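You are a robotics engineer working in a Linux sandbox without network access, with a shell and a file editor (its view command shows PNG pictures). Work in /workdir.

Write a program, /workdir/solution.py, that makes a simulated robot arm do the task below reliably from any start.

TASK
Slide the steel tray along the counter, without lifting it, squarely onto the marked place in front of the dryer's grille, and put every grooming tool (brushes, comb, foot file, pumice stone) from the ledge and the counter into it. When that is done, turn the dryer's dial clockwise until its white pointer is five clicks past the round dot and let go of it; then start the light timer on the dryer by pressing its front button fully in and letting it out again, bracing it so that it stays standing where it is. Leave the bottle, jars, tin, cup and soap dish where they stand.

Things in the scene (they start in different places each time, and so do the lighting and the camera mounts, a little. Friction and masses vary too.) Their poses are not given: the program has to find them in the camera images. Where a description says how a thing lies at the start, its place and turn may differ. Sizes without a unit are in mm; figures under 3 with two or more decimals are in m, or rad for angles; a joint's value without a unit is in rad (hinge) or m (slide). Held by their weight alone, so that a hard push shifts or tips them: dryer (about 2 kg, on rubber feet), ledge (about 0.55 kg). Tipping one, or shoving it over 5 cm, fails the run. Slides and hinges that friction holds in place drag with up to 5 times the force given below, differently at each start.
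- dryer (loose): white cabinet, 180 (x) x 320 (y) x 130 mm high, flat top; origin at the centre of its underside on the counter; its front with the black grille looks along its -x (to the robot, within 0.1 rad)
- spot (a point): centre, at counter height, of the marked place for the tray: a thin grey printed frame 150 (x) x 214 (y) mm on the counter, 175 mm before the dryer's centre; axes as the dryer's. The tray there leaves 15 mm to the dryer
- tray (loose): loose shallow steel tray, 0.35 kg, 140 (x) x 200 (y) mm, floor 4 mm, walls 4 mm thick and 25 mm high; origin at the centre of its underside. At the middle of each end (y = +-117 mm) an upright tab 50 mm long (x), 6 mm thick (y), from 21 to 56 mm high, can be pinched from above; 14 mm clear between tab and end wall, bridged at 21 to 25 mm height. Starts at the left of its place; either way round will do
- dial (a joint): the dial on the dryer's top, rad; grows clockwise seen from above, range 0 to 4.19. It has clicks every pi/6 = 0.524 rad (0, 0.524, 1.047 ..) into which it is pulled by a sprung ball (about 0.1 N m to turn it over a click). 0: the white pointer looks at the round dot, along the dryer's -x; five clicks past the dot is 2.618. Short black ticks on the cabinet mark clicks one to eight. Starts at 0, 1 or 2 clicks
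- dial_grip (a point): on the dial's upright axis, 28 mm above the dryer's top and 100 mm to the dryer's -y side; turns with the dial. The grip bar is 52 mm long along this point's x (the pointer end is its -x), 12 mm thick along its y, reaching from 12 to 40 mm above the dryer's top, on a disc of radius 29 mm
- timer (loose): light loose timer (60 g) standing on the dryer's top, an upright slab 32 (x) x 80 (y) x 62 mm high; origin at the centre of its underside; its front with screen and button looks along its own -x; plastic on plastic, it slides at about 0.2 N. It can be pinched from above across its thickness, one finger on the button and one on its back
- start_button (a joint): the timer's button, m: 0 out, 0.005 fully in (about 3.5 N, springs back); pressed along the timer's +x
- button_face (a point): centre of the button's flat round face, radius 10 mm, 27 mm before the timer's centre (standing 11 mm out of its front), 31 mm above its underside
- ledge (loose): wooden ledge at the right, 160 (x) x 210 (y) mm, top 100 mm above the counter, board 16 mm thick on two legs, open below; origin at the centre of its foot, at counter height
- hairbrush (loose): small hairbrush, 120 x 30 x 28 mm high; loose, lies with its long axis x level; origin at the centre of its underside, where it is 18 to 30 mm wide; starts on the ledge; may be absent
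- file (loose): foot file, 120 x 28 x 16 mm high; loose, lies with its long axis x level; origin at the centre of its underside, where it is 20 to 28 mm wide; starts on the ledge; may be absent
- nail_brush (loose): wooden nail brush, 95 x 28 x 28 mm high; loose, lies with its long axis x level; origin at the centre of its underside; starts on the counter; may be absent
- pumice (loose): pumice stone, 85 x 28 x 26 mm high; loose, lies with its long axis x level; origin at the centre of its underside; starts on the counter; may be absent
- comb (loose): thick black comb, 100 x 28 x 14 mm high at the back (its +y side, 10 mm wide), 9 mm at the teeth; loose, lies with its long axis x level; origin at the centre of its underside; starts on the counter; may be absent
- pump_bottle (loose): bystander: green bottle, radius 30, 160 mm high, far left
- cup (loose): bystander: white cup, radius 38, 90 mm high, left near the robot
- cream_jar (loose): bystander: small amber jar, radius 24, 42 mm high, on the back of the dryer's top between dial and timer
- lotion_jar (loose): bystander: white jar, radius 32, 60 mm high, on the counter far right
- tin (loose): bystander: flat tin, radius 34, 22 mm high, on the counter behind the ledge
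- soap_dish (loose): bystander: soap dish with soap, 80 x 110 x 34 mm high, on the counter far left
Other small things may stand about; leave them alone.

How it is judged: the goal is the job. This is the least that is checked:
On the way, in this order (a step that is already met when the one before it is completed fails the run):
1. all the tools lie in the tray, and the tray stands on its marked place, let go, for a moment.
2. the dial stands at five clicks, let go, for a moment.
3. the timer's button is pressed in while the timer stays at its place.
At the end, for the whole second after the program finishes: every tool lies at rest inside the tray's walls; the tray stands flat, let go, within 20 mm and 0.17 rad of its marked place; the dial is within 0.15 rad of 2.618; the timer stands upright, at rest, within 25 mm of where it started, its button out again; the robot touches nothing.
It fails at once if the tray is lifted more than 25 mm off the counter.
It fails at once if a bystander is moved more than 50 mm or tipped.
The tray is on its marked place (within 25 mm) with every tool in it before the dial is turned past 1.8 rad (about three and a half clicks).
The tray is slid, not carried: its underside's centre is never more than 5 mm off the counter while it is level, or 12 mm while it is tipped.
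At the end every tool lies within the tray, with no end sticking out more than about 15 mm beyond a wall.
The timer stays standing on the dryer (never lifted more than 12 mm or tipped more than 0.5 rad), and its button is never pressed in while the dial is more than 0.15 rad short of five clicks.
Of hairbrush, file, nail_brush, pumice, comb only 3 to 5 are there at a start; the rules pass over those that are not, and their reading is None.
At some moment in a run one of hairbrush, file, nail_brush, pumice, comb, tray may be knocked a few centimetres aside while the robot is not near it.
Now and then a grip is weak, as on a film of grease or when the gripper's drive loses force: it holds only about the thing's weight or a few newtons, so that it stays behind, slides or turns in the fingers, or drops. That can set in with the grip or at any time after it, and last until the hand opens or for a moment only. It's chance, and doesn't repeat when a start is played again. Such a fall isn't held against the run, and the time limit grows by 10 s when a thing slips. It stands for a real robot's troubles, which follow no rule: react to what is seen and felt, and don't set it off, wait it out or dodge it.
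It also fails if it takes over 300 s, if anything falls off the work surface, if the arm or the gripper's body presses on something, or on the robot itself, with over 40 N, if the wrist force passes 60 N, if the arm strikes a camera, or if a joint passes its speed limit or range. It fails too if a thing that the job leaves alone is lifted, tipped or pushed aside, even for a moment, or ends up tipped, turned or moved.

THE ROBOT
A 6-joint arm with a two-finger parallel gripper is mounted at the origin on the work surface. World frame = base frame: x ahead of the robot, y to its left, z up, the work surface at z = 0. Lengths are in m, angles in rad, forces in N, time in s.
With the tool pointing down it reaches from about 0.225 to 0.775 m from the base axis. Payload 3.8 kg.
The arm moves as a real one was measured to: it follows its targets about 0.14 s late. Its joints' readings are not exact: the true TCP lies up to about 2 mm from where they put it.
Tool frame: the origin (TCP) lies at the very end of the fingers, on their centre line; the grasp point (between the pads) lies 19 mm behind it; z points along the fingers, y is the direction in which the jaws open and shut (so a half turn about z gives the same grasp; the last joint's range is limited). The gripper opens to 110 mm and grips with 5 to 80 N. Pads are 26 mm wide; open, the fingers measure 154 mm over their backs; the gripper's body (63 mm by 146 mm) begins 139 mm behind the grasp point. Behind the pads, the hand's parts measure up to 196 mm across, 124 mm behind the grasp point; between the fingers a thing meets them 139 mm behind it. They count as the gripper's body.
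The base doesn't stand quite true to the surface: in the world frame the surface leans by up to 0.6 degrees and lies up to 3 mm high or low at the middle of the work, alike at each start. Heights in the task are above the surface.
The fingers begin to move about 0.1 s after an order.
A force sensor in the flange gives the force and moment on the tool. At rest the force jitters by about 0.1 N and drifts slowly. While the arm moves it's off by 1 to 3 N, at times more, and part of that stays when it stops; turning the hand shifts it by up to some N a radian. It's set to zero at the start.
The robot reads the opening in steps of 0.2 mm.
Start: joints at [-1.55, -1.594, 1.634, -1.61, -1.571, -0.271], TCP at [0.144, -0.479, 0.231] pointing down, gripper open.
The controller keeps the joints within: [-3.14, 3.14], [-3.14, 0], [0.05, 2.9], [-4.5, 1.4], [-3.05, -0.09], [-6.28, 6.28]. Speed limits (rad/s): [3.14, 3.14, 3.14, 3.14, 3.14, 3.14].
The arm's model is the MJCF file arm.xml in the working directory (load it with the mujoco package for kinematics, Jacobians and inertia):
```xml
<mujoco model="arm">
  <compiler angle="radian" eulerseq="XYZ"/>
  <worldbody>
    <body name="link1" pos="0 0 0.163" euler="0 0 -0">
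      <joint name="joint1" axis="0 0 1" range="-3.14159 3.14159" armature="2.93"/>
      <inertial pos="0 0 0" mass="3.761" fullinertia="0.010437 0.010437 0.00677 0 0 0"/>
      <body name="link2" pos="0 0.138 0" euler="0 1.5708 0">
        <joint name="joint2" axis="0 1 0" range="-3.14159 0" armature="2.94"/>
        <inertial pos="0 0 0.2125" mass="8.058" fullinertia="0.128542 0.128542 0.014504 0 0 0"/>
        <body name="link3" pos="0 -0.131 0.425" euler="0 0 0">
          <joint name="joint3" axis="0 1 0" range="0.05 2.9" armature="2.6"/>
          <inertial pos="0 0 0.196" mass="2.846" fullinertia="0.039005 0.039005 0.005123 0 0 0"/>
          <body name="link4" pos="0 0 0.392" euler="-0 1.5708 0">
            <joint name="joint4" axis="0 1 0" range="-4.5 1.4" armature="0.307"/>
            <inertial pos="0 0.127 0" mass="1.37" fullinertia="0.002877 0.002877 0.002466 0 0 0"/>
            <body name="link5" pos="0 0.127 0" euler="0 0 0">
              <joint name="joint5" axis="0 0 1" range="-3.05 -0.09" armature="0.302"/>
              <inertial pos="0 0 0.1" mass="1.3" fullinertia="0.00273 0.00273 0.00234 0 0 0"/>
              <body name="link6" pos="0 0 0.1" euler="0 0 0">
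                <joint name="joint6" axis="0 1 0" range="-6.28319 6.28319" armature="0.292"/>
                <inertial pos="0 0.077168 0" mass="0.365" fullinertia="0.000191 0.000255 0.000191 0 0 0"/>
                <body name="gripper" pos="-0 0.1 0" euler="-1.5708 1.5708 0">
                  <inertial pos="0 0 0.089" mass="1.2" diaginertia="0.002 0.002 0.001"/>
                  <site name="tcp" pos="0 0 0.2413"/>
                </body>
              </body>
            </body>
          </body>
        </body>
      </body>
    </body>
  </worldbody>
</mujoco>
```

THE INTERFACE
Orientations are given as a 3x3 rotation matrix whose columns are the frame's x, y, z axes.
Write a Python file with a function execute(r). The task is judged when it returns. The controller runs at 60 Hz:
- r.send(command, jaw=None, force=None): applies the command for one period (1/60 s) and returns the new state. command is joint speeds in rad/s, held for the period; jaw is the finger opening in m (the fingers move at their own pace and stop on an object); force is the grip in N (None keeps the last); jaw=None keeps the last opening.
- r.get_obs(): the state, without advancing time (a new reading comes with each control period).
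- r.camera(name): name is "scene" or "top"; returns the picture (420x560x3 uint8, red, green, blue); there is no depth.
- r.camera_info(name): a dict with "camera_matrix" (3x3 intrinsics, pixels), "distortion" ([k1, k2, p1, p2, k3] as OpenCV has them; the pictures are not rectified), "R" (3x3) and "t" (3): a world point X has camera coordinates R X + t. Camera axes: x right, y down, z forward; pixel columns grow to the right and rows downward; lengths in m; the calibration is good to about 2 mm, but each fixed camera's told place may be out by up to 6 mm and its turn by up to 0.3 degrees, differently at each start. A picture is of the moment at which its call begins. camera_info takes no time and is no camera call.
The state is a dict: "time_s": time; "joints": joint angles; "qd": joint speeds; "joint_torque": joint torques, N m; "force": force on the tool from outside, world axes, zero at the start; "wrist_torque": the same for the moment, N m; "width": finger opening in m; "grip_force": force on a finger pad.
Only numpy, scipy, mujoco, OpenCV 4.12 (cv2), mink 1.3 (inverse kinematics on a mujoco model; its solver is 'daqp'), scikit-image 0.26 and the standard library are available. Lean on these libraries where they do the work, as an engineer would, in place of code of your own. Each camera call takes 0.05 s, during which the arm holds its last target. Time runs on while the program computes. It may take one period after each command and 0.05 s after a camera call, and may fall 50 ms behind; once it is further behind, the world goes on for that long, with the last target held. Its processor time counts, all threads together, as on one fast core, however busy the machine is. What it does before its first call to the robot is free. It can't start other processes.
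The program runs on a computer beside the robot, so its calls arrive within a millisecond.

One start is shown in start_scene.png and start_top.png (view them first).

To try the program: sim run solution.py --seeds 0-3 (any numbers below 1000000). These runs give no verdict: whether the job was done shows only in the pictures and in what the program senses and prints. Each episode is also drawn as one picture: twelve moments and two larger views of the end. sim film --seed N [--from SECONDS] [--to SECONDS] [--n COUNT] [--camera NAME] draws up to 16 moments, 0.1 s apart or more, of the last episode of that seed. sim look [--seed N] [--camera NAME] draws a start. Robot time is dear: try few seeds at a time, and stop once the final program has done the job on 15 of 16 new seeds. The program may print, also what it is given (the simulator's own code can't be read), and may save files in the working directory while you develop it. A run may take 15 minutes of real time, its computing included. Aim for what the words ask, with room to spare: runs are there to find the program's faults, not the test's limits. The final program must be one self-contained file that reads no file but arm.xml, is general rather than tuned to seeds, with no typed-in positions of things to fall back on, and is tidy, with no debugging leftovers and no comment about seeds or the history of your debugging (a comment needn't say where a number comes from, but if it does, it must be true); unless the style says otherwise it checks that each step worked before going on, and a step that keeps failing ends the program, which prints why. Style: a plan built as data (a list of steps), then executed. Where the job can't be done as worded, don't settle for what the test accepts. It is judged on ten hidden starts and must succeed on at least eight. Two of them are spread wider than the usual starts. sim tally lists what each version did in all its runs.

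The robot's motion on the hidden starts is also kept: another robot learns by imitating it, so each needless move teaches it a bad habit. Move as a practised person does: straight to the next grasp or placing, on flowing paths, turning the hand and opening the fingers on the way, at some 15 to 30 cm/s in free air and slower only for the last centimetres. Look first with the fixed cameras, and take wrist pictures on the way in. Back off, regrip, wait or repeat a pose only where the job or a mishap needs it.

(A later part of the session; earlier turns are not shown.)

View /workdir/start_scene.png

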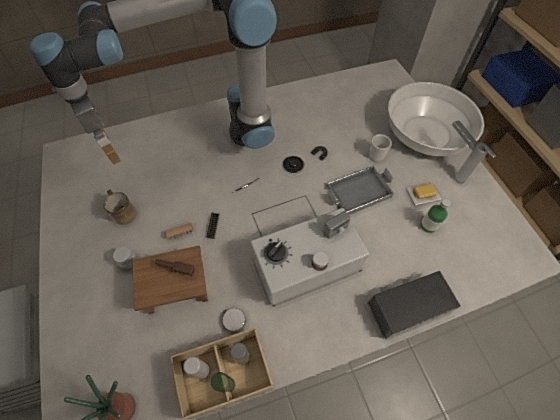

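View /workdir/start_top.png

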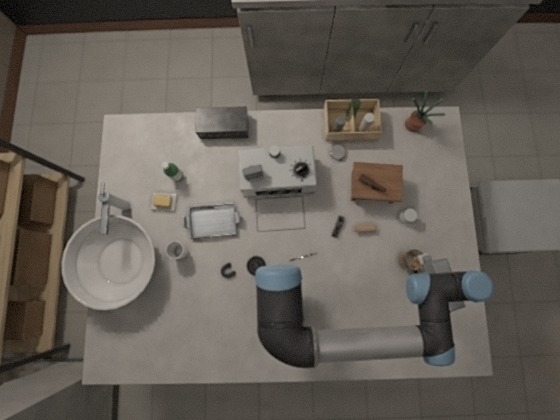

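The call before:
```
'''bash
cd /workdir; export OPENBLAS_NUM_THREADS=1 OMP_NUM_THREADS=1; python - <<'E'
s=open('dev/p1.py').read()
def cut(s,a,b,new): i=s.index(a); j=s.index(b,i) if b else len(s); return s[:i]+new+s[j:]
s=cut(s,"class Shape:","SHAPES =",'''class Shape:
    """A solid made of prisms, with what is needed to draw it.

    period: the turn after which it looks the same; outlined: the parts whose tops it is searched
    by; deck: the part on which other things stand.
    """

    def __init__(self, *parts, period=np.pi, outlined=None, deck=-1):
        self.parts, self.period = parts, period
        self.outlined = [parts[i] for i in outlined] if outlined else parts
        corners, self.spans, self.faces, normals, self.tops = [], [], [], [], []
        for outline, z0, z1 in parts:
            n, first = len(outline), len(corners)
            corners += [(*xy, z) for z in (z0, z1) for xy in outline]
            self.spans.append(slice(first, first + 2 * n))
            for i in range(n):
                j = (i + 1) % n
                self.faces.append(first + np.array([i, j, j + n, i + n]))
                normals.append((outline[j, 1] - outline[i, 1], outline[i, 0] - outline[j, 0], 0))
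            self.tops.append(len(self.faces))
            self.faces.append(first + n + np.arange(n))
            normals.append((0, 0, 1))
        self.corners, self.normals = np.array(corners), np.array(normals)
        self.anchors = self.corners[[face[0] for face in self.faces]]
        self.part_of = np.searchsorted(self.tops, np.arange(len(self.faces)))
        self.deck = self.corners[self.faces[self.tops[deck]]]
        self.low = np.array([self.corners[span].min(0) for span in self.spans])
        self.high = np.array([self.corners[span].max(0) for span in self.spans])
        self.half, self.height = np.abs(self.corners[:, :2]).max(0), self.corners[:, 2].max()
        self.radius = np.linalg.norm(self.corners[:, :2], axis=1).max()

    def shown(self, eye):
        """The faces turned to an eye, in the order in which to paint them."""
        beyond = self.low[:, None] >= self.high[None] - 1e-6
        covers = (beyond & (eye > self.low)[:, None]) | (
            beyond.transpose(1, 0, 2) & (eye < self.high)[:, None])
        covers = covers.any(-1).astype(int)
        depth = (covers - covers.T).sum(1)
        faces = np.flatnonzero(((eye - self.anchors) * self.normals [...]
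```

View /tmp/timer.png

View /tmp/hairbrush.png

```text
== 0 3.2s light [-0.38  0.42  1.4 ] clicks 1 fingers True tools ['hairbrush', 'comb', 'nail_brush', 'pumice']
    -- file 0.44 [ 0.49  -0.451  3.882] gain 1272 share 0.64 vis 1.00 [0.36 0.35] [0.18 0.16]
    OK hairbrush 0.5 [ 0.494 -0.448  3.885] gain 1343 share 0.64 vis 1.00 [0.35 0.35] [0.18 0.16]
    OK comb 1.43 [ 0.354 -0.236  3.04 ] gain 1669 share 0.54 vis 1.00 [0.3] [0.02]
    -- comb 0.52 [ 0.34  -0.363  2.026] gain 1214 share 0.60 vis 1.00 [0.61] [0.01]
    -- comb 0.49 [ 0.545 -0.404  1.726] gain -3 share -0.02 vis 0.96 [0.47] [0.02]
    OK nail_brush 0.95 [0.566 0.283 1.674] gain 2422 share 0.67 vis 1.00 [1.05] [0.12]
    -- nail_brush 0.46 [ 0.346 -0.359  2.035] gain 1148 share 0.57 vis 1.00 [0.62] [0.01]
lotion_jar [([0.425, -0.613, 0.0], 571, 0.44), ([0.424, -0.606, 0.0], 542, 0.42), ([0.432, -0.618, 0.0], 600, 0.44)]
    OK pumice 1.25 [ 0.341 -0.356  2.011] gain 1373 share 0.71 vis 1.00 [0.6] [0.01]
    -- pumice 0.59 [ 0.552 -0.461  1.667] gain -22 share -0.26 vis 0.97 [0.46] [0.02]
    OK pumice 0.57 [0.263 0.541 2.949] gain 706 share 0.28 vis 1.00 [0.7] [0.]
== 1 3.4s light [-0.03  1.    1.45] clicks 0 fingers True tools ['file', 'hairbrush', 'comb', 'nail_brush', 'pumice']
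    OK file 1.24 [ 0.575 -0.417  0.494] gain 2184 share 0.61 vis 1.00 [1.2  0.75] [-0.01  0.02]
    -- file 0.52 [ 0.523 -0.445  3.655] gain 507 share 0.18 vis 1.00 [1.2  0.97] [-0.01 -0.  ]
    -- file 0.46 [ 0.623 -0.39   3.69 ] gain 938 share 0.33 vis 1.00 [0.66 0.75] [0.19 0.02]
    OK hairbrush 0.72 [ 0.552 -0.334  0.248] gain 1574 share 0.55 vis 1.00 [0.39 0.41] [0.17 0.17]
    -- hairbrush 0.42 [ 0.592 -0.423  6.696] gain -54 share -0.07 vis 0.84 [0.43 0.52] [0.18 0.2 ]
    OK comb 1.26 [ 0.415 -0.327  0.098] gain 2063 share 0.75 vis 1.00 [0.39] [0.02]
    -- comb 0.53 [0.616 0.269 0.204] gain 940 share 0.34 vis 1.00 [0.73] [0.05]
    OK nail_brush 0.7 [0.606 0.286 0.209] gain 2119 share 0.68 vis 1.00 [1.08] [0.09]
lotion_jar [([0.411, -0.523, 0.0], 1070, 0.53), ([0.413, -0.528, 0.0], 1040, 0.5), ([0.415, -0.523, 0.0], 1042, 0.51)]
    OK pumice 0.91 [ 0.386 -0.175 -0.008] gain 1051 share 0.53 vis 1.00 [0.77] [0.]
    -- pumice 0.57 [0.62  0.272 0.178] gain -87 share -0.29 vis 0.58 [0.75] [0.03]
    OK pumice 0.56 [0.246 0.505 3.009] gain 417 share 0.58 vis 0.93 [0.64] [0.01]
== 2 3.4s light [-0.67 -0.17  1.54] clicks 1 fingers True tools ['hairbrush', 'nail_brush', 'pumice']
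    -- file 0.5 [ 0.606 -0.247  0.673] gain 1188 share 0.45 vis 1.00 [0.56 0.55] [0.15 0.13]
    OK hairbrush 0.55 [ 0.608 -0.244  0.707] gain 1595 share 0.57 vis 1.00 [0.56 0.56] [0.15 0.13]
    -- comb 0.51 [ 0.442 -0.461  0.824] gain 1323 share 0.57 vis 1.00 [0.66] [0.01]
    -- comb 0.45 [ 0.329 -0.311  1.921] gain 1369 share 0.42 vis 1.00 [0.99] [0.1]
    -- comb 0.4 [0.377 0.653 1.05 ] gain 558 share 0.34 vis 1.00 [0.79] [-0.]
    OK nail_brush 0.83 [ 0.329 -0.309  1.851] gain 2408 share 0.68 vis 1.00 [1.03] [0.1]
lotion_jar [([0.515, -0.493, 0.0], 454, 0.3), ([0.522, -0.497, 0.0], 362, 0.29), ([0.389, -0.291, 0.0], -701, -1.4)]
    OK pumice 0.98 [ 0.44  -0.463  0.856] gain 1485 share 0.69 vis 1.00 [0.66] [0.01]
    -- pumice 0.68 [ 0.661 -0.191  3.046] gain 78 share 0.19 vis 0.81 [0.65] [0.03]
    -- pumice 0.65 [ 0.683 -0.27   1.365] gain 9 share 0.08 vis 0.98 [0.58] [0.04]
== 3 3.3s light [0.7  1.15 1.52] clicks 1 fingers True tools ['file', 'hairbrush', 'comb', 'nail_brush', 'pumice']
    OK file 1.24 [ 0.51  -0.247  0.262] gain 2000 share 0.59 vis 1.00 [1.14 0.72] [0.01 0.03]
    -- file 0.48 [ 0.563 -0.234  3.375] gain 1007 share 0.32 vis 1.00 [0.62 0.73] [0.22 0.03]
    OK hairbrush 0.55 [ 0.573 -0.321  6.164] gain 1343 share 0.51 vis 1.00 [0.39 0.4 ] [0.22 0.19]
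    OK comb 1.43 [ 0.414 -0.464  0.745] gain 2553 share 0.70 vis 1.00 [0.26] [0.03]
    -- comb 0.52 [0.358 0.625 0.752] gain 901 share 0.30 vis 1.00 [0.82] [0.]
    -- comb 0.44 [ 0.324 -0.368  0.39 ] gain 1417 share 0.57 vis 1.00 [0.63] [0.01]
    OK nail_brush 0.87 [0.532 0.403 1.215] gain 1645 share 0.53 vis 1.00 [1.] [0.13]
lotion_jar [([0.435, -0.544, 0.0], 1083, 0.54), ([0.329, -0.355, 0.0], 773, 0.29), ([0.338, -0.363, 0.0], 1247, 0.43)]
    OK pumice 0.85 [ 0.325 -0.359  0.386] gain 1636 share 0.70 vis 1.00 [0.66] [0.01]
    -- pumice 0.65 [ 0.54  -0.017  1.485] gain 37 share 0.17 vis 0.84 [0.57] [0.01]
    -- pumice 0.59 [ 0.457 -0.296  1.262] gain 52 share 0.20 vis 0.94 [0.58] [0.02]
== 4 4.0s light [1.2  0.79 1.35] clicks 1 fingers True tools ['file', 'hairbrush', 'comb', 'nail_brush', 'pumice']
    OK file 1.21 [ 0.529 -0.353  6.227] gain 2119 share 0.64 vis 1.00 [1.17 0.77] [-0.    0.02]
    -- file 0.48 [ 0.582 -0.355  3.111] gain 1032 share 0.36 vis 1.00 [0.62 0.77] [0.17 0.01]
    OK hairbrush 0.54 [ 0.545 -0.439  9.114] gain 1381 share 0.60 vis 1.00 [0.45 0.44] [0.18 0.17]
    OK comb 1.45 [ 0.347 -0.432  1.915] gain 2494 share 0.74 vis 1.00 [0.29] [0.02]
    -- comb 0.55 [0.531 0.362 2.768] gain 900 share 0.37 vis 1.00 [0.72] [0.01]
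    -- comb 0.51 [0.364 0.629 0.907] gain 750 share 0.29 vis 1.00 [0.71] [0.01]
    OK nail_brush 1.01 [ 0.345 -0.288 -0.025] gain 2025 share 0.72 vis 1.00 [0.86] [0.14]
lotion_jar [([0.422, -0.555, 0.0], 1231, 0.5), ([0.423, -0.56, 0.0], 1356, 0.49), ([0.419, -0.554, 0.0], 1103, 0.48)]
    OK pumice 1.01 [0.534 0.368 2.761] gain 1359 share 0.59 vis 1.00 [0.83] [0.]
    -- pumice 0.65 [ 0.334 -0.307 -0.033] gain -51 share -0.23 vis 0.48 [0.62] [0.04]
    -- pumice 0.64 [0.565 0.041 1.425] gain -11 share -0.05 vis 0.99 [0.65] [0.]
== 5 3.4s light [0.25 0.73 1.22] clicks 1 fingers True tools ['file', 'hairbrush', 'comb', 'pumice']
    OK file 1.21 [ 0.506 -0.296  0.234] gain 1887 share 0.62 vis 1.00 [1.13 0.68] [-0.    0.03]
    -- file 0.45 [ 0.554 -0.286  3.327] gain 750 share 0.29 vis 1.00 [0.61 0.68] [0.17 0.03]
    OK hairbrush 0.61 [ 0.539 -0.377  9.071] gain 1450 share 0.54 vis 1.00 [0.33 0.37] [0.22 0.19]
    -- hairbrush 0.41 [ 0.591 -0.41   2.699] gain 496 share 0.22 vis 1.00 [0.76 0.34] [0.01 0.23]
    OK comb 1.38 [ 0.427 -0.172  2.94 ] gain 2473 share 0.74 vis 1.00 [0.34] [0.02]
    -- comb 0.54 [ 0.593 -0.337  1.956] gain -2 share -0.01 vis 0.87 [0.44] [0.04]
    -- comb 0.52 [0.508 0.396 0.081] gain 1868 share 0.63 vis 0.85 [0.65] [0.02]
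    -- nail_brush 0.5 [0.507 0.393 0.092] gain 2124 share 0.69 vis 0.95 [0.74] [0.01]
lotion_jar [([0.434, -0.498, 0.0], 1000, 0.51), ([0.53, -0.508, 0.0], -173, -0.14), ([0.433, -0.502, 0.0], 989, 0.47)]
    OK pumice 1.04 [0.515 0.397 0.117] gain 2224 share 0.73 vis 0.97 [0.74] [0.01]
    -- pumice 0.82 [0.724 0.087 1.596] gain 57 share 0.10 vis 1.00 [0.61] [0.]
    -- pumice 0.77 [ 0.615 -0.336  1.854] gain -68 share -0.26 vis 1.00 [0.47] [0.02]
== 6 3.5s light [-0.61  0.06  1.4 ] clicks 2 fingers True tools ['file', 'hairbrush', 'comb', 'nail_brush', 'pumice']
    OK file 1.21 [ 0.537 -0.427  5.709] gain 1744 share 0.53 vis 1.00 [1.07 0.76] [0.01 0.04]
    -- file 0.52 [ 0.574 -0.34   3.509] gain 1196 share 0.49 vis 1.00 [0.5 0.5] [0.16 0.13]
    -- file 0.47 [ 0.583 -0.453  2.634] gain 833 share 0.27 vis 1.00 [0.65 0.76] [0.19 0.04]
    OK hairbrush 0.56 [ 0.572 -0.337  3.504] gain 1154 share 0.46 vis 1.00 [0.52 0.52] [0.15 0.14]
    OK comb 1.12 [ 0.41  -0.263  2.653] gain 2052 share 0.66 vis 1.00 [0.47] [0.02]
    -- comb 0.43 [ 0.384 -0.348  2.491] gain 1692 share 0.56 vis 1.00 [0.86] [0.14]
    -- comb 0.41 [0.625 0.304 1.173] gain 1163 share 0.55 vis 1.00 [0.83] [0.02]
    OK nail_brush 1.06 [ 0.387 -0.347  2.455] gain 2151 share 0.69 vis 1.00 [0.88] [0.13]
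lotion_jar [([0.41, -0.529, 0.0], 594, 0.31), ([0.419, -0.531, 0.0], 635, 0.37), ([0.413, -0.534, 0.0], 372, 0.22)]
    OK pumice 0.78 [0.628 0.309 1.117] gain 1357 share 0.67 vis 1.00 [0.84] [0.02]
    -- pumice 0.63 [ 0.524 -0.346  1.347] gain 6 share 0.08 vis 0.96 [0.69] [0.03]
    -- pumice 0.61 [ 0.648 -0.373  1.151] gain 10 share 0.10 vis 0.95 [0.6] [0.03]
== 7 3.0s light [1.57 0.24 1.51] clicks 1 fingers True tools ['file', 'hairbrush', 'nail_brush', 'pumice']
    OK file 1.4 [ 0.537 -0.366  6.146] gain 2056 share 0.64 vis 1.00 [1.1  0.72] [0.   0.03]
    OK file 0.52 [ 0.595 -0.373  3.007] gain 757 share 0.31 vis 1.00 [0.99 0.72] [0.01 0.03]
    -- file 0.51 [ 0.48  -0.361  3.096] gain 600 share 0.21 vis 1.00 [1.1 0.7] [-0.    0.06]
    OK hairbrush 0.62 [ 0.533 -0.29   0.39 ] gain 1353 share 0.56 vis 1.00 [0.38 0.42] [0.21 0.19]
    -- comb 0.44 [ 0.395 -0.293  1.311] gain 1039 share 0.50 vis 1.00 [0.7] [0.14]
    OK nail_brush 1.08 [ 0.404 -0.29   1.313] gain 1253 share 0.60 vis 1.00 [0.74] [0.15]
lotion_jar [([0.459, -0.506, 0.0], 677, 0.32), ([0.454, -0.501, 0.0], 723, 0.34), ([0.447, -0.513, 0.0], 452, 0.21)]
    OK pumice 0.9 [ 0.407 -0.171  2.653] gain 1621 share 0.69 vis 1.00 [0.73] [0.01]
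    -- pumice 0.79 [ 0.644 -0.108  0.019] gain 32 share 0.08 vis 0.94 [0.66] [0.01]
    -- pumice 0.59 [ 0.457 -0.28   0.474] gain 10 share 0.07 vis 0.92 [0.61] [0.02]
== 8 3.4s light [0.05 0.84 1.41] clicks 1 fingers True tools ['file', 'comb', 'nail_brush', 'pumice']
    OK file 1.38 [ 0.533 -0.313  3.685] gain 2118 share 0.62 vis 1.00 [1.12 0.72] [-0.    0.01]
    -- file 0.57 [ 0.583 -0.283  6.818] gain 875 share 0.28 vis 1.00 [1.13 0.67] [-0.01  0.19]
    -- file 0.52 [ 0.491 -0.339  0.562] gain 850 share 0.27 vis 1.00 [0.71 0.72] [0.12 0.01]
    OK comb 1.26 [ 0.322 -0.289  1.567] gain 1832 share 0.62 vis 1.00 [0.36] [0.02]
    -- comb 0.41 [ 0.596 -0.359  1.408] gain -6 share -0.05 vis 0.91 [0.49] [0.03]
    OK nail_brush 0.71 [ 0.442 -0.341  0.33 ] gain 523 share 0.70 vis 0.79 [0.78] [0.14]
lotion_jar [([0.489, -0.512, 0.0], 1001, 0.41), ([0.495, -0.51, 0.0], 995, 0.38), ([0.491, -0.521, 0.0], 975, 0.38)]
    -- pumice 0.6 [ 0.612 -0.301  1.302] gain -2 share -0.01 vis 0.96 [0.49] [0.03]
    -- pumice 0.55 [ 0.596 -0.367  1.388] gain -10 share -0.08 vis 0.96 [0.49] [0.03]
    OK pumice 0.52 [0.257 0.497 0.002] gain 692 share 0.43 vis 1.00 [0.63] [0.]
== 9 3.5s light [-0.43 -0.94  1.6 ] clicks 1 fingers True tools ['file', 'comb', 'nail_brush', 'pumice']
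    OK file 0.85 [ 0.547 -0.354  0.035] gain 1670 share 0.54 vis 1.00 [1.33 0.84] [-0.    0.02]
    OK comb 1.11 [ 0.315 -0.373  0.264] gain 1806 share 0.53 vis 1.00 [0.46] [0.01]
    -- comb 0.41 [ 0.323 -0.306  0.298] gain 1252 share 0.51 vis 1.00 [0.84] [0.11]
    OK nail_brush 0.76 [ 0.325 -0.305  0.303] gain 1362 share 0.56 vis 1.00 [0.85] [0.11]
lotion_jar [([0.423, -0.523, 0.0], 2424, 0.6), ([0.478, -0.493, 0.0], 1369, 0.44), ([0.424, -0.521, 0.0], 2300, 0.58)]
    OK pumice 0.84 [0.606 0.275 0.053] gain 1668 share 0.66 vis 1.00 [0.75] [0.01]
    -- pumice 0.59 [ 0.589 -0.278  0.408] gain -18 share -0.04 vis 0.95 [0.76] [0.01]
    -- pumice 0.51 [ 0.679 -0.261  0.295] gain 139 share 0.11 vis 0.96 [0.77] [-0.]
== 10 3.6s light [-0.38 -0.38  1.33] clicks 1 fingers True tools ['file', 'hairbrush', 'comb', 'nail_brush', 'pumice']
    OK file 1.23 [ 0.608 -0.249  6.094] gain 1837 share 0.57 vis 1.00 [1.09 0.65] [0.   0.02]
    OK file 0.59 [ 0.551 -0.238  2.948] gain 608 share 0.26 vis 1.00 [1.08 0.83] [0.   0.01]
    -- file 0.44 [ 0.663 -0.26   2.94 ] gain 700 share 0.25 vis 1.00 [0.63 0.65] [0.14 0.02]
    OK hairbrush 0.51 [ 0.583 -0.329  6.162] gain 1107 share 0.48 vis 1.00 [0.33 0.42] [0.16 0.14]
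    OK comb 1.38 [0.595 0.287 1.212] gain 1674 share 0.67 vis 1.00 [0.31] [0.02]
    -- comb 0.62 [ 0.349 -0.321  2.967] gain 1815 share 0.58 vis 1.00 [0.64] [0.01]
    -- comb 0.43 [ 0.325 -0.398  3.014] gain 1292 share 0.42 vis 1.00 [1.1] [0.12]
    OK nail_brush 0.95 [ 0.328 -0.397  2.989] gain 1673 share 0.53 vis 1.00 [1.11] [0.11]
    -- nail_brush 0.57 [ 0.354 -0.319  2.953] gain 1787 share 0.57 vis 1.00 [0.65] [0.01]
lotion_jar [([0.473, -0.477, 0.0], 860, 0.33), ([0.418, -0.495, 0.0], 933, 0.44), ([0.35, -0.323, 0.0], 587, 0.19)]
    OK pumice 1.44 [ 0.347 -0.319  2.933] gain 2089 share 0.70 vis 1.00 [0.63] [0.01]
    OK pumice 0.6 [ 0.29  -0.528  1.36 ] gain 1013 share 0.32 vis 1.00 [0.74] [0.01]
    -- pumice 0.59 [ 0.665 -0.194  3.096] gain -16 share -0.04 vis 0.99 [0.73] [0.02]
== 11 3.4s light [-0.29  0.52  1.42] clicks 0 fingers True tools ['file', 'hairbrush', 'comb', 'nail_brush', 'pumice']
    OK file 1.0 [ 0.505 -0.275  0.401] gain 1716 share 0.60 vis 1.00 [1.03 0.71] [-0.01  0.02]
    -- file 0.53 [ 0.563 -0.373  2.854] gain 1456 share 0.60 vis 1.00 [0.41 0.41] [0.17 0.15]
    OK hairbrush 0.77 [ 0.567 -0.371  2.861] gain 1454 share 0.59 vis 1.00 [0.41 0.41] [0.17 0.15]
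    OK comb 1.18 [ 0.386 -0.438  1.558] gain 1810 share 0.69 vis 1.00 [0.4] [0.02]
    -- comb 0.51 [ 0.392 -0.28   1.986] gain 816 share 0.59 vis 1.00 [0.58] [0.01]
    -- comb 0.44 [0.544 0.4   2.344] gain 1794 share 0.63 vis 1.00 [0.96] [0.13]
    OK nail_brush 0.99 [0.545 0.395 2.319] gain 2049 share 0.71 vis 1.00 [0.97] [0.13]
lotion_jar [([0.474, -0.499, 0.0], 794, 0.46), ([0.475, -0.492, 0.0], 802, 0.46), ([0.479, -0.498, 0.0], 922, 0.5)]
    OK pumice 0.99 [ 0.391 -0.273  1.919] gain 947 share 0.70 vis 1.00 [0.57] [0.01]
    -- pumice 0.61 [ 0.608 -0.266  1.912] gain 7 share 0.03 vis 0.97 [0.55] [0.04]
    -- pumice 0.55 [ 0.612 -0.335  1.762] gain -16 share -0.17 vis 0.94 [0.53] [0.05]
== 12 3.7s light [0.52 1.34 1.99] clicks 1 fingers True tools ['hairbrush', 'comb', 'nail_brush']
    OK hairbrush 0.59 [ 0.587 -0.325  6.4  ] gain 1218 share 0.45 vis 1.00 [0.42 0.43] [0.16 0.17]
    OK comb 1.39 [ 0.45  -0.38   1.044] gain 2180 share 0.69 vis 1.00 [0.33] [0.02]
    OK comb 0.64 [ 0.63  -0.27   3.021] gain 154 share 0.34 vis 0.92 [0.42] [0.04]
    -- comb 0.47 [0.376 0.639 0.918] gain 667 share 0.25 vis 1.00 [0.77] [0.]
    OK nail_brush 0.96 [ 0.399 -0.308  0.35 ] gain 1894 share 0.72 vis 1.00 [0.8] [0.14]
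lotion_jar [([0.489, -0.521, 0.0], 960, 0.58), ([0.488, -0.524, 0.0], 984, 0.53), ([0.493, -0.52, 0.0], 908, 0.53)]
    -- pumice 0.73 [ 0.627 -0.267 -0.055] gain 127 share 0.34 vis 0.89 [0.42] [0.04]
    -- pumice 0.57 [0.322 0.408 2.009] gain 66 share 0.14 vis 0.96 [0.72] [0.]
    -- pumice 0.56 [ 0.406 -0.325  0.348] gain -77 share -0.31 vis 0.66 [0.68] [0.03]
== 13 4.3s light [ 0.71 -1.14  1.4 ] clicks 2 fingers True tools ['file', 'hairbrush', 'comb', 'nail_brush', 'pumice']
    OK file 1.29 [ 0.571 -0.405  0.041] gain 2220 share 0.52 vis 1.00 [1.35 0.91] [0.01 0.03]
    -- file 0.55 [ 0.589 -0.316  3.485] gain 1428 share 0.47 vis 1.00 [0.45 0.48] [0.16 0.14]
    -- file 0.5 [ 0.532 -0.401  6.249] gain 385 share 0.12 vis 1.00 [1.18 0.93] [-0.    0.03]
    OK hairbrush 0.9 [ 0.588 -0.319  3.496] gain 2092 share 0.58 vis 1.00 [0.51 0.51] [0.15 0.15]
    -- hairbrush 0.43 [ 0.584 -0.394 -0.01 ] gain -43 share -0.07 vis 0.44 [0.25 0.7 ] [0.36 0.23]
    -- hairbrush 0.42 [ 0.636 -0.284  6.652] gain 634 share 0.18 vis 1.00 [0.29 0.76] [0.27 0.05]
    OK comb 1.43 [0.515 0.339 2.76 ] gain 2269 share 0.72 vis 1.00 [0.34] [0.01]
    -- comb 0.54 [ 0.652 -0.361  1.684] gain 137 share 0.21 vis 0.93 [0.45] [0.02]
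    -- comb 0.48 [ 0.654 -0.302  1.808] gain -93 share -0.16 vis 0.89 [0.51] [0.02]
    OK nail_brush 0.88 [ 0.351 -0.334  2.137] gain 2128 share 0.66 vis 1.00 [0.93] [0.12]
lotion_jar [([0.469, -0.509, 0.0], 1751, 0.55), ([0.465, -0.509, 0.0], 1682, 0.53), ([0.468, -0.512, 0.0], 1452, 0.51)]
    -- pumice 0.82 [ 0.651 -0.372  1.644] gain 97 share 0.16 vis 0.96 [0.44] [0.03]
    -- pumice 0.73 [ 0.652 -0.32   1.565] gain -80 share -0.17 vis 0.98 [0.47] [0.02]
    OK pumice 0.67 [0.586 0.099 1.568] gain 97 share 0.33 vis 0.68 [0.58] [0.]
== 14 4.8s light [ 0.26 -1.01  1.57] clicks 2 fingers True tools ['file', 'hairbrush', 'comb', 'nail_brush', 'pumice']
    OK file 1.24 [ 0.509 -0.334  0.153] gain 2117 share 0.57 vis 1.00 [1.26 0.89] [0.   0.03]
    -- file 0.49 [ 0.452 -0.343  3.3  ] gain 447 share 0.14 vis 1.00 [1.25 1.12] [ 0. -0.]
    -- file 0.44 [ 0.534 -0.235  2.686] gain 1488 share 0.48 vis 1.00 [0.44 0.47] [0.21 0.19]
    OK hairbrush 0.74 [ 0.536 -0.235  8.98 ] gain 2285 share 0.56 vis 1.00 [0.44 0.48] [0.21 0.19]
    OK comb 1.15 [ 0.396 -0.296  2.893] gain 1708 share 0.74 vis 1.00 [0.45] [0.01]
    -- comb 0.5 [ 0.321 -0.364  1.391] gain 1538 share 0.55 vis 1.00 [0.82] [0.01]
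    -- comb 0.47 [0.639 0.297 0.247] gain 142 share 0.10 vis 1.00 [0.55] [0.06]
    OK nail_brush 0.88 [0.64  0.312 0.305] gain 1031 share 0.50 vis 1.00 [0.64] [0.13]
lotion_jar [([0.407, -0.515, 0.0], 2022, 0.59), ([0.407, -0.515, 0.0], 1973, 0.59), ([0.413, -0.501, 0.0], 1229, 0.35)]
    -- pumice 0.73 [0.72  0.016 1.477] gain 36 share 0.13 vis 0.96 [0.61] [0.]
    OK pumice 0.7 [ 0.322 -0.37   1.388] gain 1713 share 0.71 vis 1.00 [0.84] [0.01]
    -- pumice 0.7 [ 0.608 -0.317  1.303] gain 44 share 0.09 vis 0.98 [0.56] [0.02]
== 15 3.7s light [ 1.   -0.75  1.64] clicks 0 fingers True tools ['file', 'comb', 'nail_brush', 'pumice']
    OK file 0.93 [ 0.56  -0.295  0.29 ] gain 1802 share 0.61 vis 1.00 [1.14 0.76] [0.01 0.03]
    -- file 0.4 [ 0.523 -0.385  5.035] gain 432 share 0.15 vis 1.00 [0.8  0.97] [0.01 0.02]
    OK comb 1.24 [0.607 0.333 0.207] gain 2183 share 0.72 vis 0.99 [0.37] [0.01]
    -- comb 0.48 [ 0.422 -0.417  1.599] gain 1450 share 0.55 vis 1.00 [0.71] [0.01]
    -- comb 0.47 [ 0.327 -0.296  1.405] gain 1752 share 0.62 vis 1.00 [0.75] [0.13]
    OK nail_brush 0.95 [ 0.335 -0.298  1.401] gain 1939 share 0.68 vis 1.00 [0.79] [0.12]
    -- nail_brush 0.41 [ 0.427 -0.416  1.592] gain 1383 share 0.51 vis 1.00 [0.76] [0.]
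lotion_jar [([0.495, -0.511, 0.0], 1473, 0.59), ([0.491, -0.511, 0.0], 1381, 0.57), ([0.49, -0.505, 0.0], 1176, 0.47)]
    OK pumice 1.01 [ 0.427 -0.422  1.615] gain 1789 share 0.72 vis 1.00 [0.73] [0.01]
    OK pumice 0.94 [ 0.535 -0.372  1.695] gain 60 share 0.29 vis 0.86 [0.58] [0.03]
    OK pumice 0.85 [ 0.582 -0.067  1.508] gain 71 share 0.31 vis 0.89 [0.56] [0.01]
== 16 3.2s light [0.23 0.69 1.25] clicks 1 fingers True tools ['hairbrush', 'comb', 'nail_brush', 'pumice']
    -- file 0.4 [ 0.496 -0.334  1.664] gain -208 share -0.15 vis 1.00 [0.81 0.87] [0.06 0.04]
    OK hairbrush 0.55 [ 0.557 -0.417  6.371] gain 701 share 0.29 vis 1.00 [0.41 0.43] [0.17 0.17]
    OK comb 1.14 [0.614 0.234 0.879] gain 2410 share 0.67 vis 1.00 [0.47] [0.01]
    -- comb 0.42 [0.375 0.652 1.01 ] gain 636 share 0.28 vis 1.00 [0.81] [-0.]
    OK nail_brush 0.73 [ 0.459 -0.435  1.136] gain 658 share 0.75 vis 1.00 [0.78] [0.11]
lotion_jar [([0.494, -0.547, 0.0], 823, 0.45), ([0.497, -0.556, 0.0], 591, 0.33), ([0.654, -0.499, 0.0], -243, -1.13)]
    OK pumice 0.88 [ 0.454 -0.242  0.802] gain 1573 share 0.70 vis 1.00 [0.74] [0.01]
    -- pumice 0.61 [ 0.637 -0.24  -0.102] gain 43 share 0.18 vis 0.73 [0.53] [0.02]
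    OK pumice 0.55 [0.768 0.044 2.128] gain 108 share 0.26 vis 0.67 [0.62] [0.]
== 17 3.7s light [ 1.51 -0.64  1.84] clicks 1 fingers True tools ['file', 'hairbrush', 'comb', 'nail_brush', 'pumice']
    OK file 1.09 [ 0.565 -0.444  6.11 ] gain 1669 share 0.52 vis 1.00 [1.11 0.81] [0.01 0.03]
    -- file 0.56 [ 0.579 -0.374  0.172] gain 1374 share 0.52 vis 1.00 [0.41 0.52] [0.15 0.1 ]
    OK file 0.45 [ 0.508 -0.439  3.103] gain 1199 share 0.30 vis 1.00 [1.13 0.65] [0.01 0.02]
    OK hairbrush 0.81 [ 0.582 -0.373  6.447] gain 1401 share 0.52 vis 1.00 [0.44 0.54] [0.14 0.11]
    -- hairbrush 0.45 [ 0.513 -0.372  3.091] gain 441 share 0.18 vis 1.00 [0.38 0.79] [0.16 0.02]
    OK comb 1.25 [0.62  0.305 0.386] gain 2210 share 0.74 vis 1.00 [0.4] [0.02]
    OK comb 0.47 [0.577 0.007 1.57 ] gain 108 share 0.57 vis 0.52 [0.31] [0.02]
    OK comb 0.43 [ 0.576 -0.051  1.532] gain 58 share 0.32 vis 0.53 [0.37] [0.02]
    OK nail_brush 0.82 [ 0.426 -0.24  -0.058] gain 1669 share 0.69 vis 1.00 [0.83] [0.11]
lotion_jar [([0.528, -0.641, 0.0], 1282, 0.58), ([0.528, -0.642, 0.0], 1512, 0.61), ([0.519, -0.623, 0.0], 279, 0.12)]
    -- pumice 0.96 [ 0.562 -0.299  0.094] gain 61 share 0.12 vis 0.94 [0.6] [0.02]
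    OK pumice 0.85 [ 0.42  -0.474  0.563] gain 1508 share 0.70 vis 1.00 [0.71] [0.02]
    -- pumice 0.77 [ 0.513 -0.303 -0.065] gain 36 share 0.07 vis 0.91 [0.62] [0.01]
== 18 3.4s light [ 0.4  -0.87  1.45] clicks 1 fingers True tools ['file', 'hairbrush', 'comb', 'nail_brush', 'pumice']
    OK file 1.13 [ 0.555 -0.396 -0.007] gain 2015 share 0.54 vis 1.00 [1.25 0.74] [-0.    0.02]
    -- file 0.53 [ 0.5   -0.397  3.169] gain 588 share 0.19 vis 1.00 [1.24 1.11] [-0.    0.01]
    -- file 0.43 [ 0.566 -0.31   5.912] gain 1510 share 0.45 vis 1.00 [0.44 0.49] [0.17 0.15]
    OK hairbrush 0.84 [ 0.569 -0.31   5.905] gain 2096 share 0.58 vis 1.00 [0.44 0.5 ] [0.17 0.15]
    OK comb 1.33 [ 0.324 -0.3    2.484] gain 2214 share 0.70 vis 1.00 [0.4] [0.01]
    OK comb 0.44 [ 0.655 -0.353  1.232] gain 218 share 0.42 vis 0.64 [0.51] [0.03]
    -- comb 0.43 [0.381 0.667 1.015] gain 352 share 0.25 vis 1.00 [0.65] [0.01]
    OK nail_brush 0.91 [0.637 0.294 0.217] gain 1914 share 0.72 vis 1.00 [0.77] [0.13]
lotion_jar [([0.496, -0.499, 0.0], 806, 0.43), ([0.501, -0.495, 0.0], 831, 0.44), ([0.498, -0.496, 0.0], 826, 0.44)]
    -- pumice 0.8 [ 0.662 -0.351  1.265] gain 81 share 0.16 vis 0.83 [0.52] [0.02]
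    OK pumice 0.76 [ 0.52  -0.361  1.292] gain 69 share 0.32 vis 0.73 [0.54] [0.05]
    OK pumice 0.67 [ 0.639 -0.401  1.25 ] gain 287 share 0.50 vis 0.67 [0.51] [0.03]
== 19 3.0s light [-0.96  0.02  1.56] clicks 1 fingers True tools ['file', 'hairbrush', 'comb', 'nail_brush', 'pumice']
    OK file 1.08 [ 0.56  -0.385  6.071] gain 1808 share 0.50 vis 1.00 [1.11 0.77] [-0.01  0.  ]
    -- file 0.5 [ 0.592 -0.265  6.019] gain 1296 share 0.50 vis 1.00 [0.49 0.5 ] [0.15 0.14]
    OK hairbrush 0.8 [ 0.594 -0.264  6.014] gain 1499 share 0.51 vis 1.00 [0.48 0.51] [0.15 0.14]
    -- hairbrush 0.44 [ 0.536 -0.249  9.17 ] gain 418 share 0.16 vis 1.00 [0.47 0.91] [0.16 0.04]
    -- hairbrush 0.43 [ 0.654 -0.279  2.924] gain 1033 share 0.33 vis 1.00 [0.68 0.51] [0.04 0.14]
    OK comb 1.29 [ 0.426 -0.372  0.882] gain 2235 share 0.71 vis 1.00 [0.4] [0.03]
    -- comb 0.54 [ 0.418 -0.191  0.707] gain 1719 share 0.58 vis 1.00 [0.79] [0.12]
    OK nail_brush 1.01 [ 0.423 -0.189  0.74 ] gain 1892 share 0.65 vis 1.00 [0.78] [0.12]
lotion_jar [([0.386, -0.515, 0.0], 677, 0.29), ([0.412, -0.57, 0.0], 313, 0.2), ([0.444, -0.513, 0.0], 140, 0.07)]
    OK pumice 0.8 [0.562 0.363 1.827] gain 1788 share 0.69 vis 1.00 [0.87] [-0.01]
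    -- pumice 0.61 [ 0.647 -0.37   1.577] gain 23 share 0.14 vis 0.94 [0.61] [0.05]
    OK pumice 0.57 [0.313 0.574 0.159] gain 625 share 0.35 vis 1.00 [0.88] [-0.01]
[[-0.0245 -0.024  -0.0242 -0.0216 -0.022  -0.023  -0.0246 -0.0205 -0.023
  -0.0233 -0.0252 -0.0234 -0.0221 -0.0218 -0.0212 -0.0202 -0.0223 -0.022
  -0.0233 -0.0235]
 [-0.0986 -0.0991 -0.0985 -0.0975 -0.1016 -0.097  -0.0997 -0.099  -0.0988
  -0.1027 -0.1021 -0.1007 -0.096  -0.0996 -0.1029 -0.1012 -0.0984 -0.1009
  -0.1013 -0.095 ]]
[[ 0.054  0.053  0.053  0.045  0.05   0.053  0.049  0.052  0.051  0.055
   0.047  0.049  0.051  0.054  0.053  0.053  0.051  0.053  0.047  0.048]
 [ 0.001  0.011 -0.003 -0.012 -0.014  0.003 -0.    -0.006  0.008  0.002
  -0.011 -0.019 -0.011 -0.009 -0.012 -0.017  0.001 -0.011  0.004 -0.011]]
[[ 0.7 -0.4]
 [ 0.1 -0.4]
 [ 1.8 -0.5]
 [ 2.2 -1.4]] [[6.6 4.5]
 [6.8 4.5]
 [5.4 3.4]
 [6.6 4.9]] [[0.  0. ]
 [0.7 0.1]
 [2.1 1.5]
 [2.6 1.6]]
dial 20 [-0.2  0.1 27.5] [ 0.8  0.7 58.9]
ledge 20 [ 0.6 -0.3 -3.3] [1.4 1.  6.2]
timer 20 [ 1.2 -0.3  0.1] [ 1.4  1.3 47.2]
tray 20 [3.2 0.3 0.9] [ 2.1  1.9 13.3]
cream_jar 20 [-2.8  0.1  0. ] [2.2 1.4 0. ]
file 16 [0.2 0.7 2.2] [ 1.3  0.8 19. ]
hairbrush 17 [0.3 0.8 2.2] [ 2.9  2.1 23.9]
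comb 18 [ 1.8 -0.  -0.1] [ 1.6  2.  13.8]
nail_brush 17 [-0.   1.   8.7] [ 1.1  1.7 18.1]
pumice 17 [0.2 0.8 7.7] [ 2.3  1.5 41.6]
```

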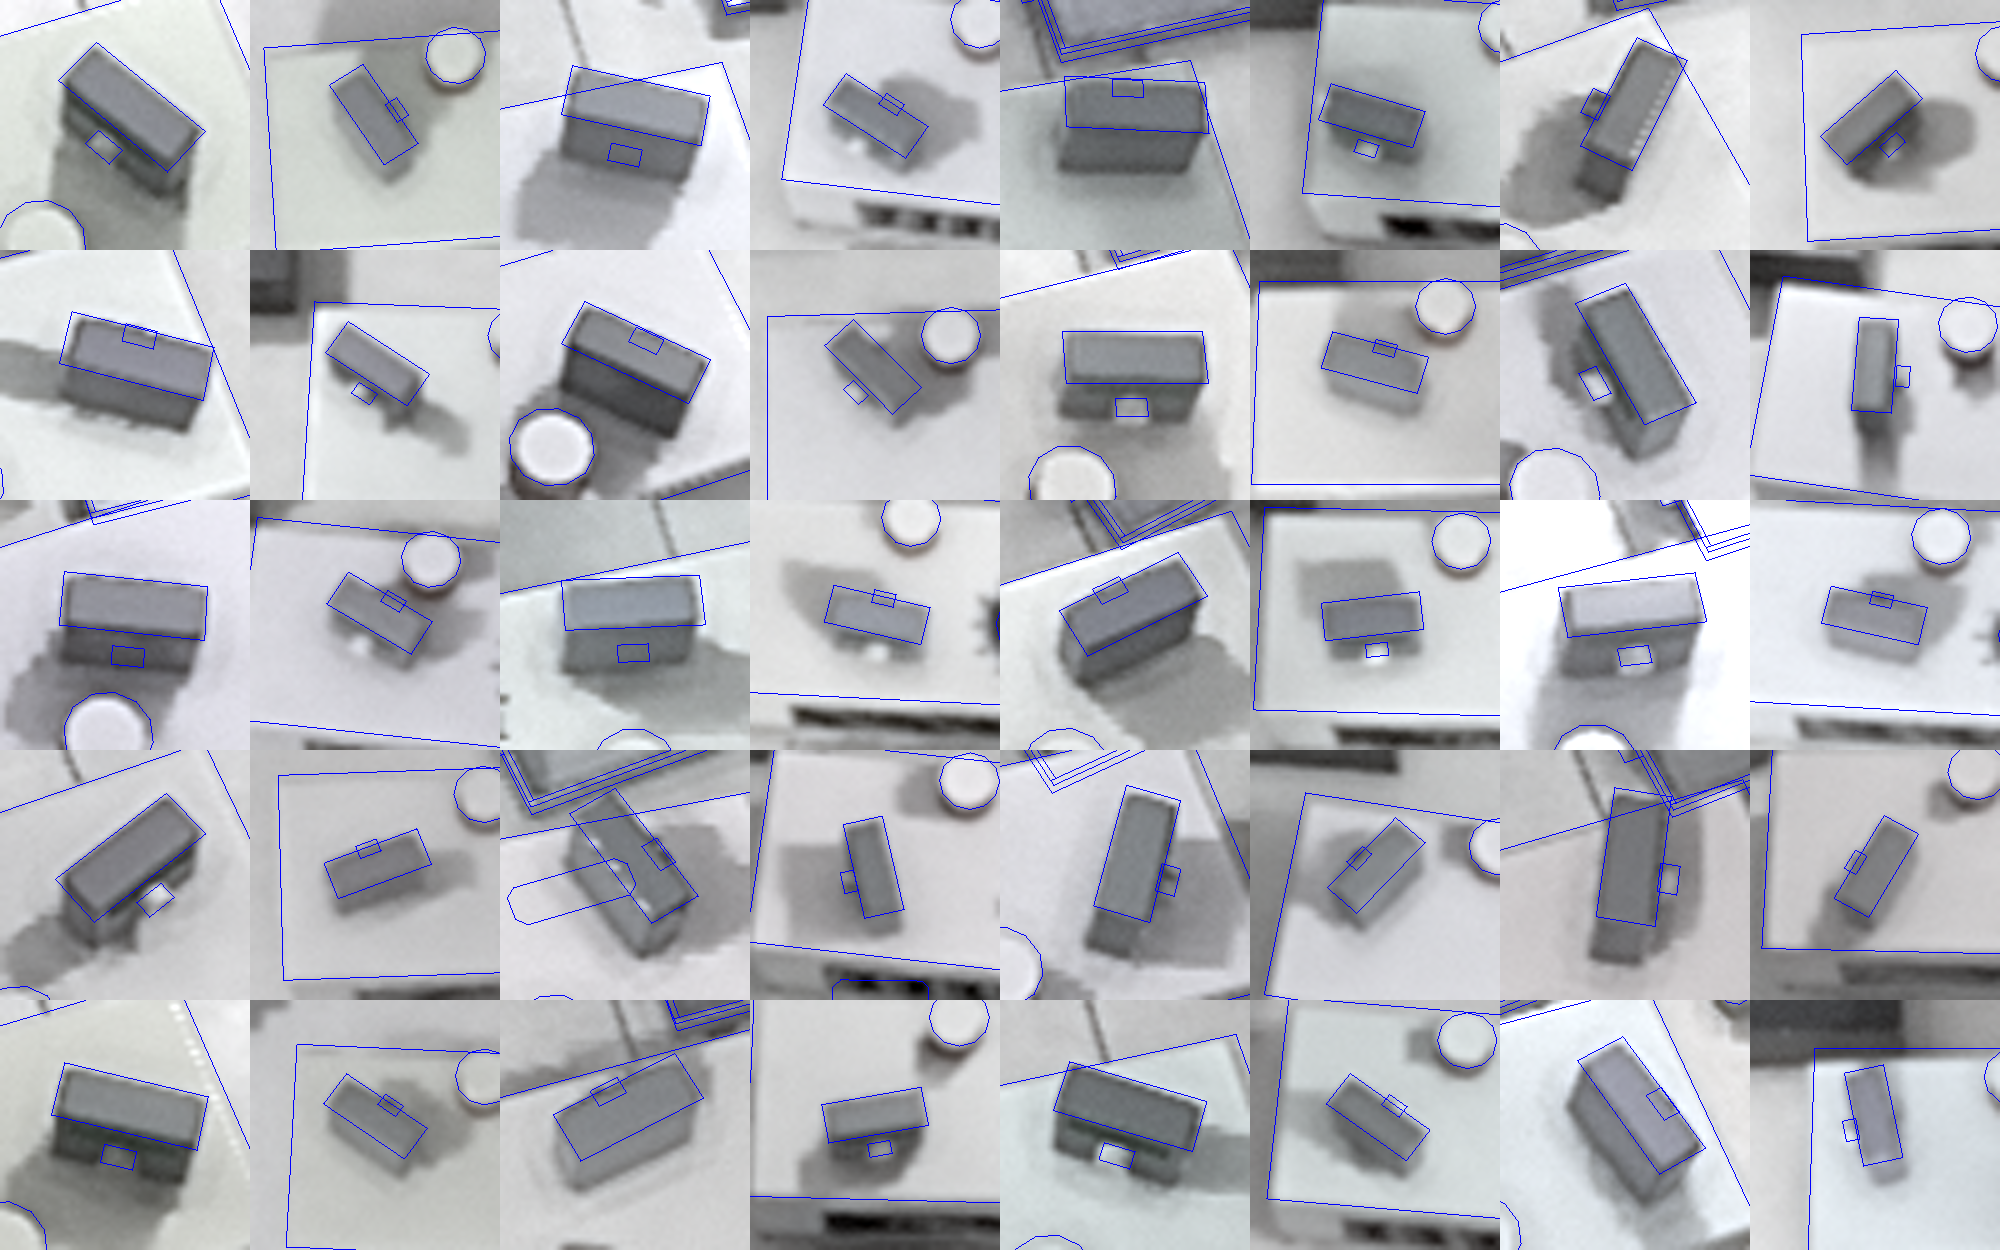

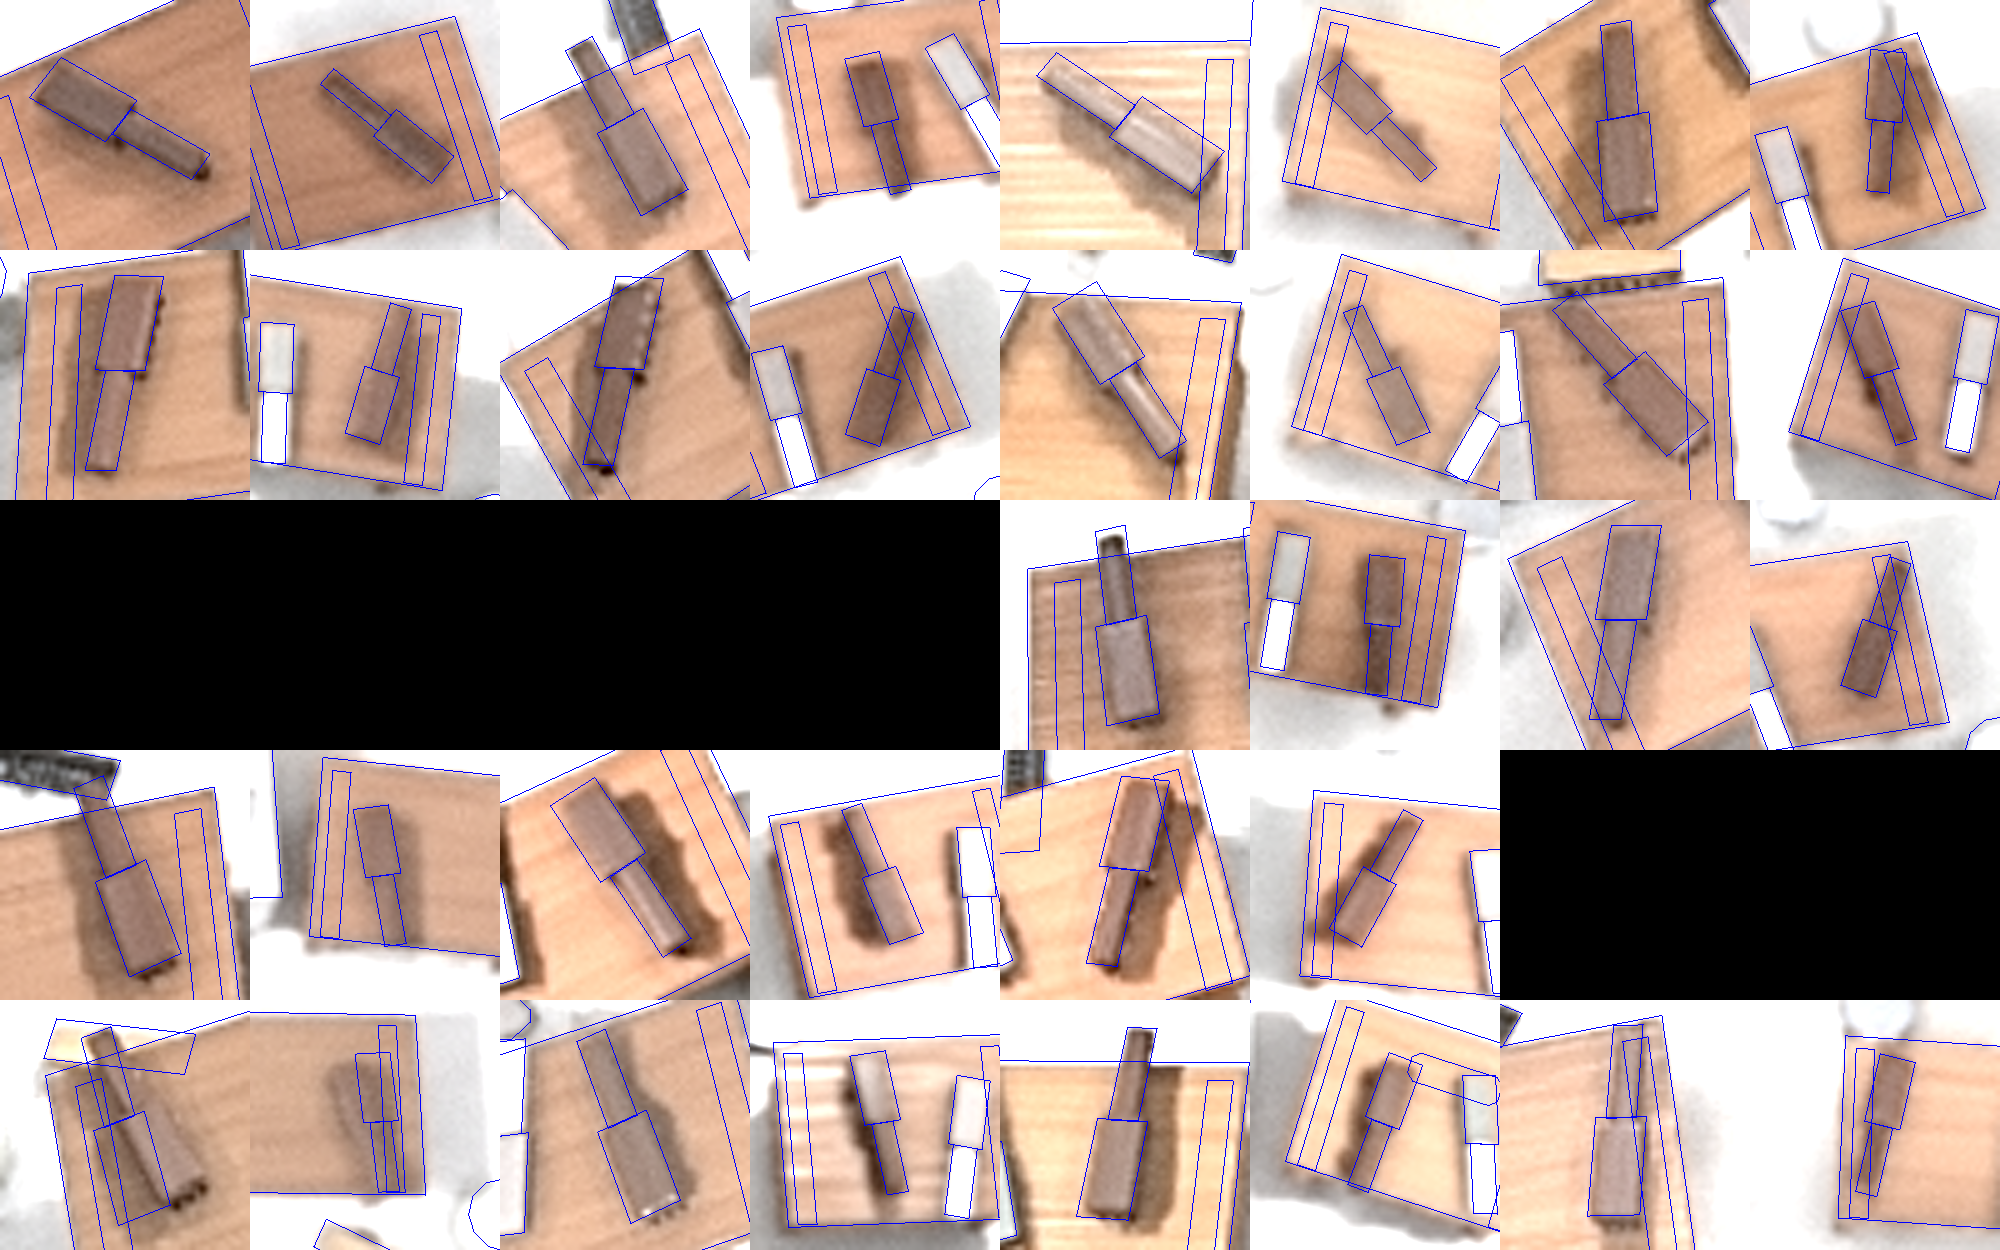

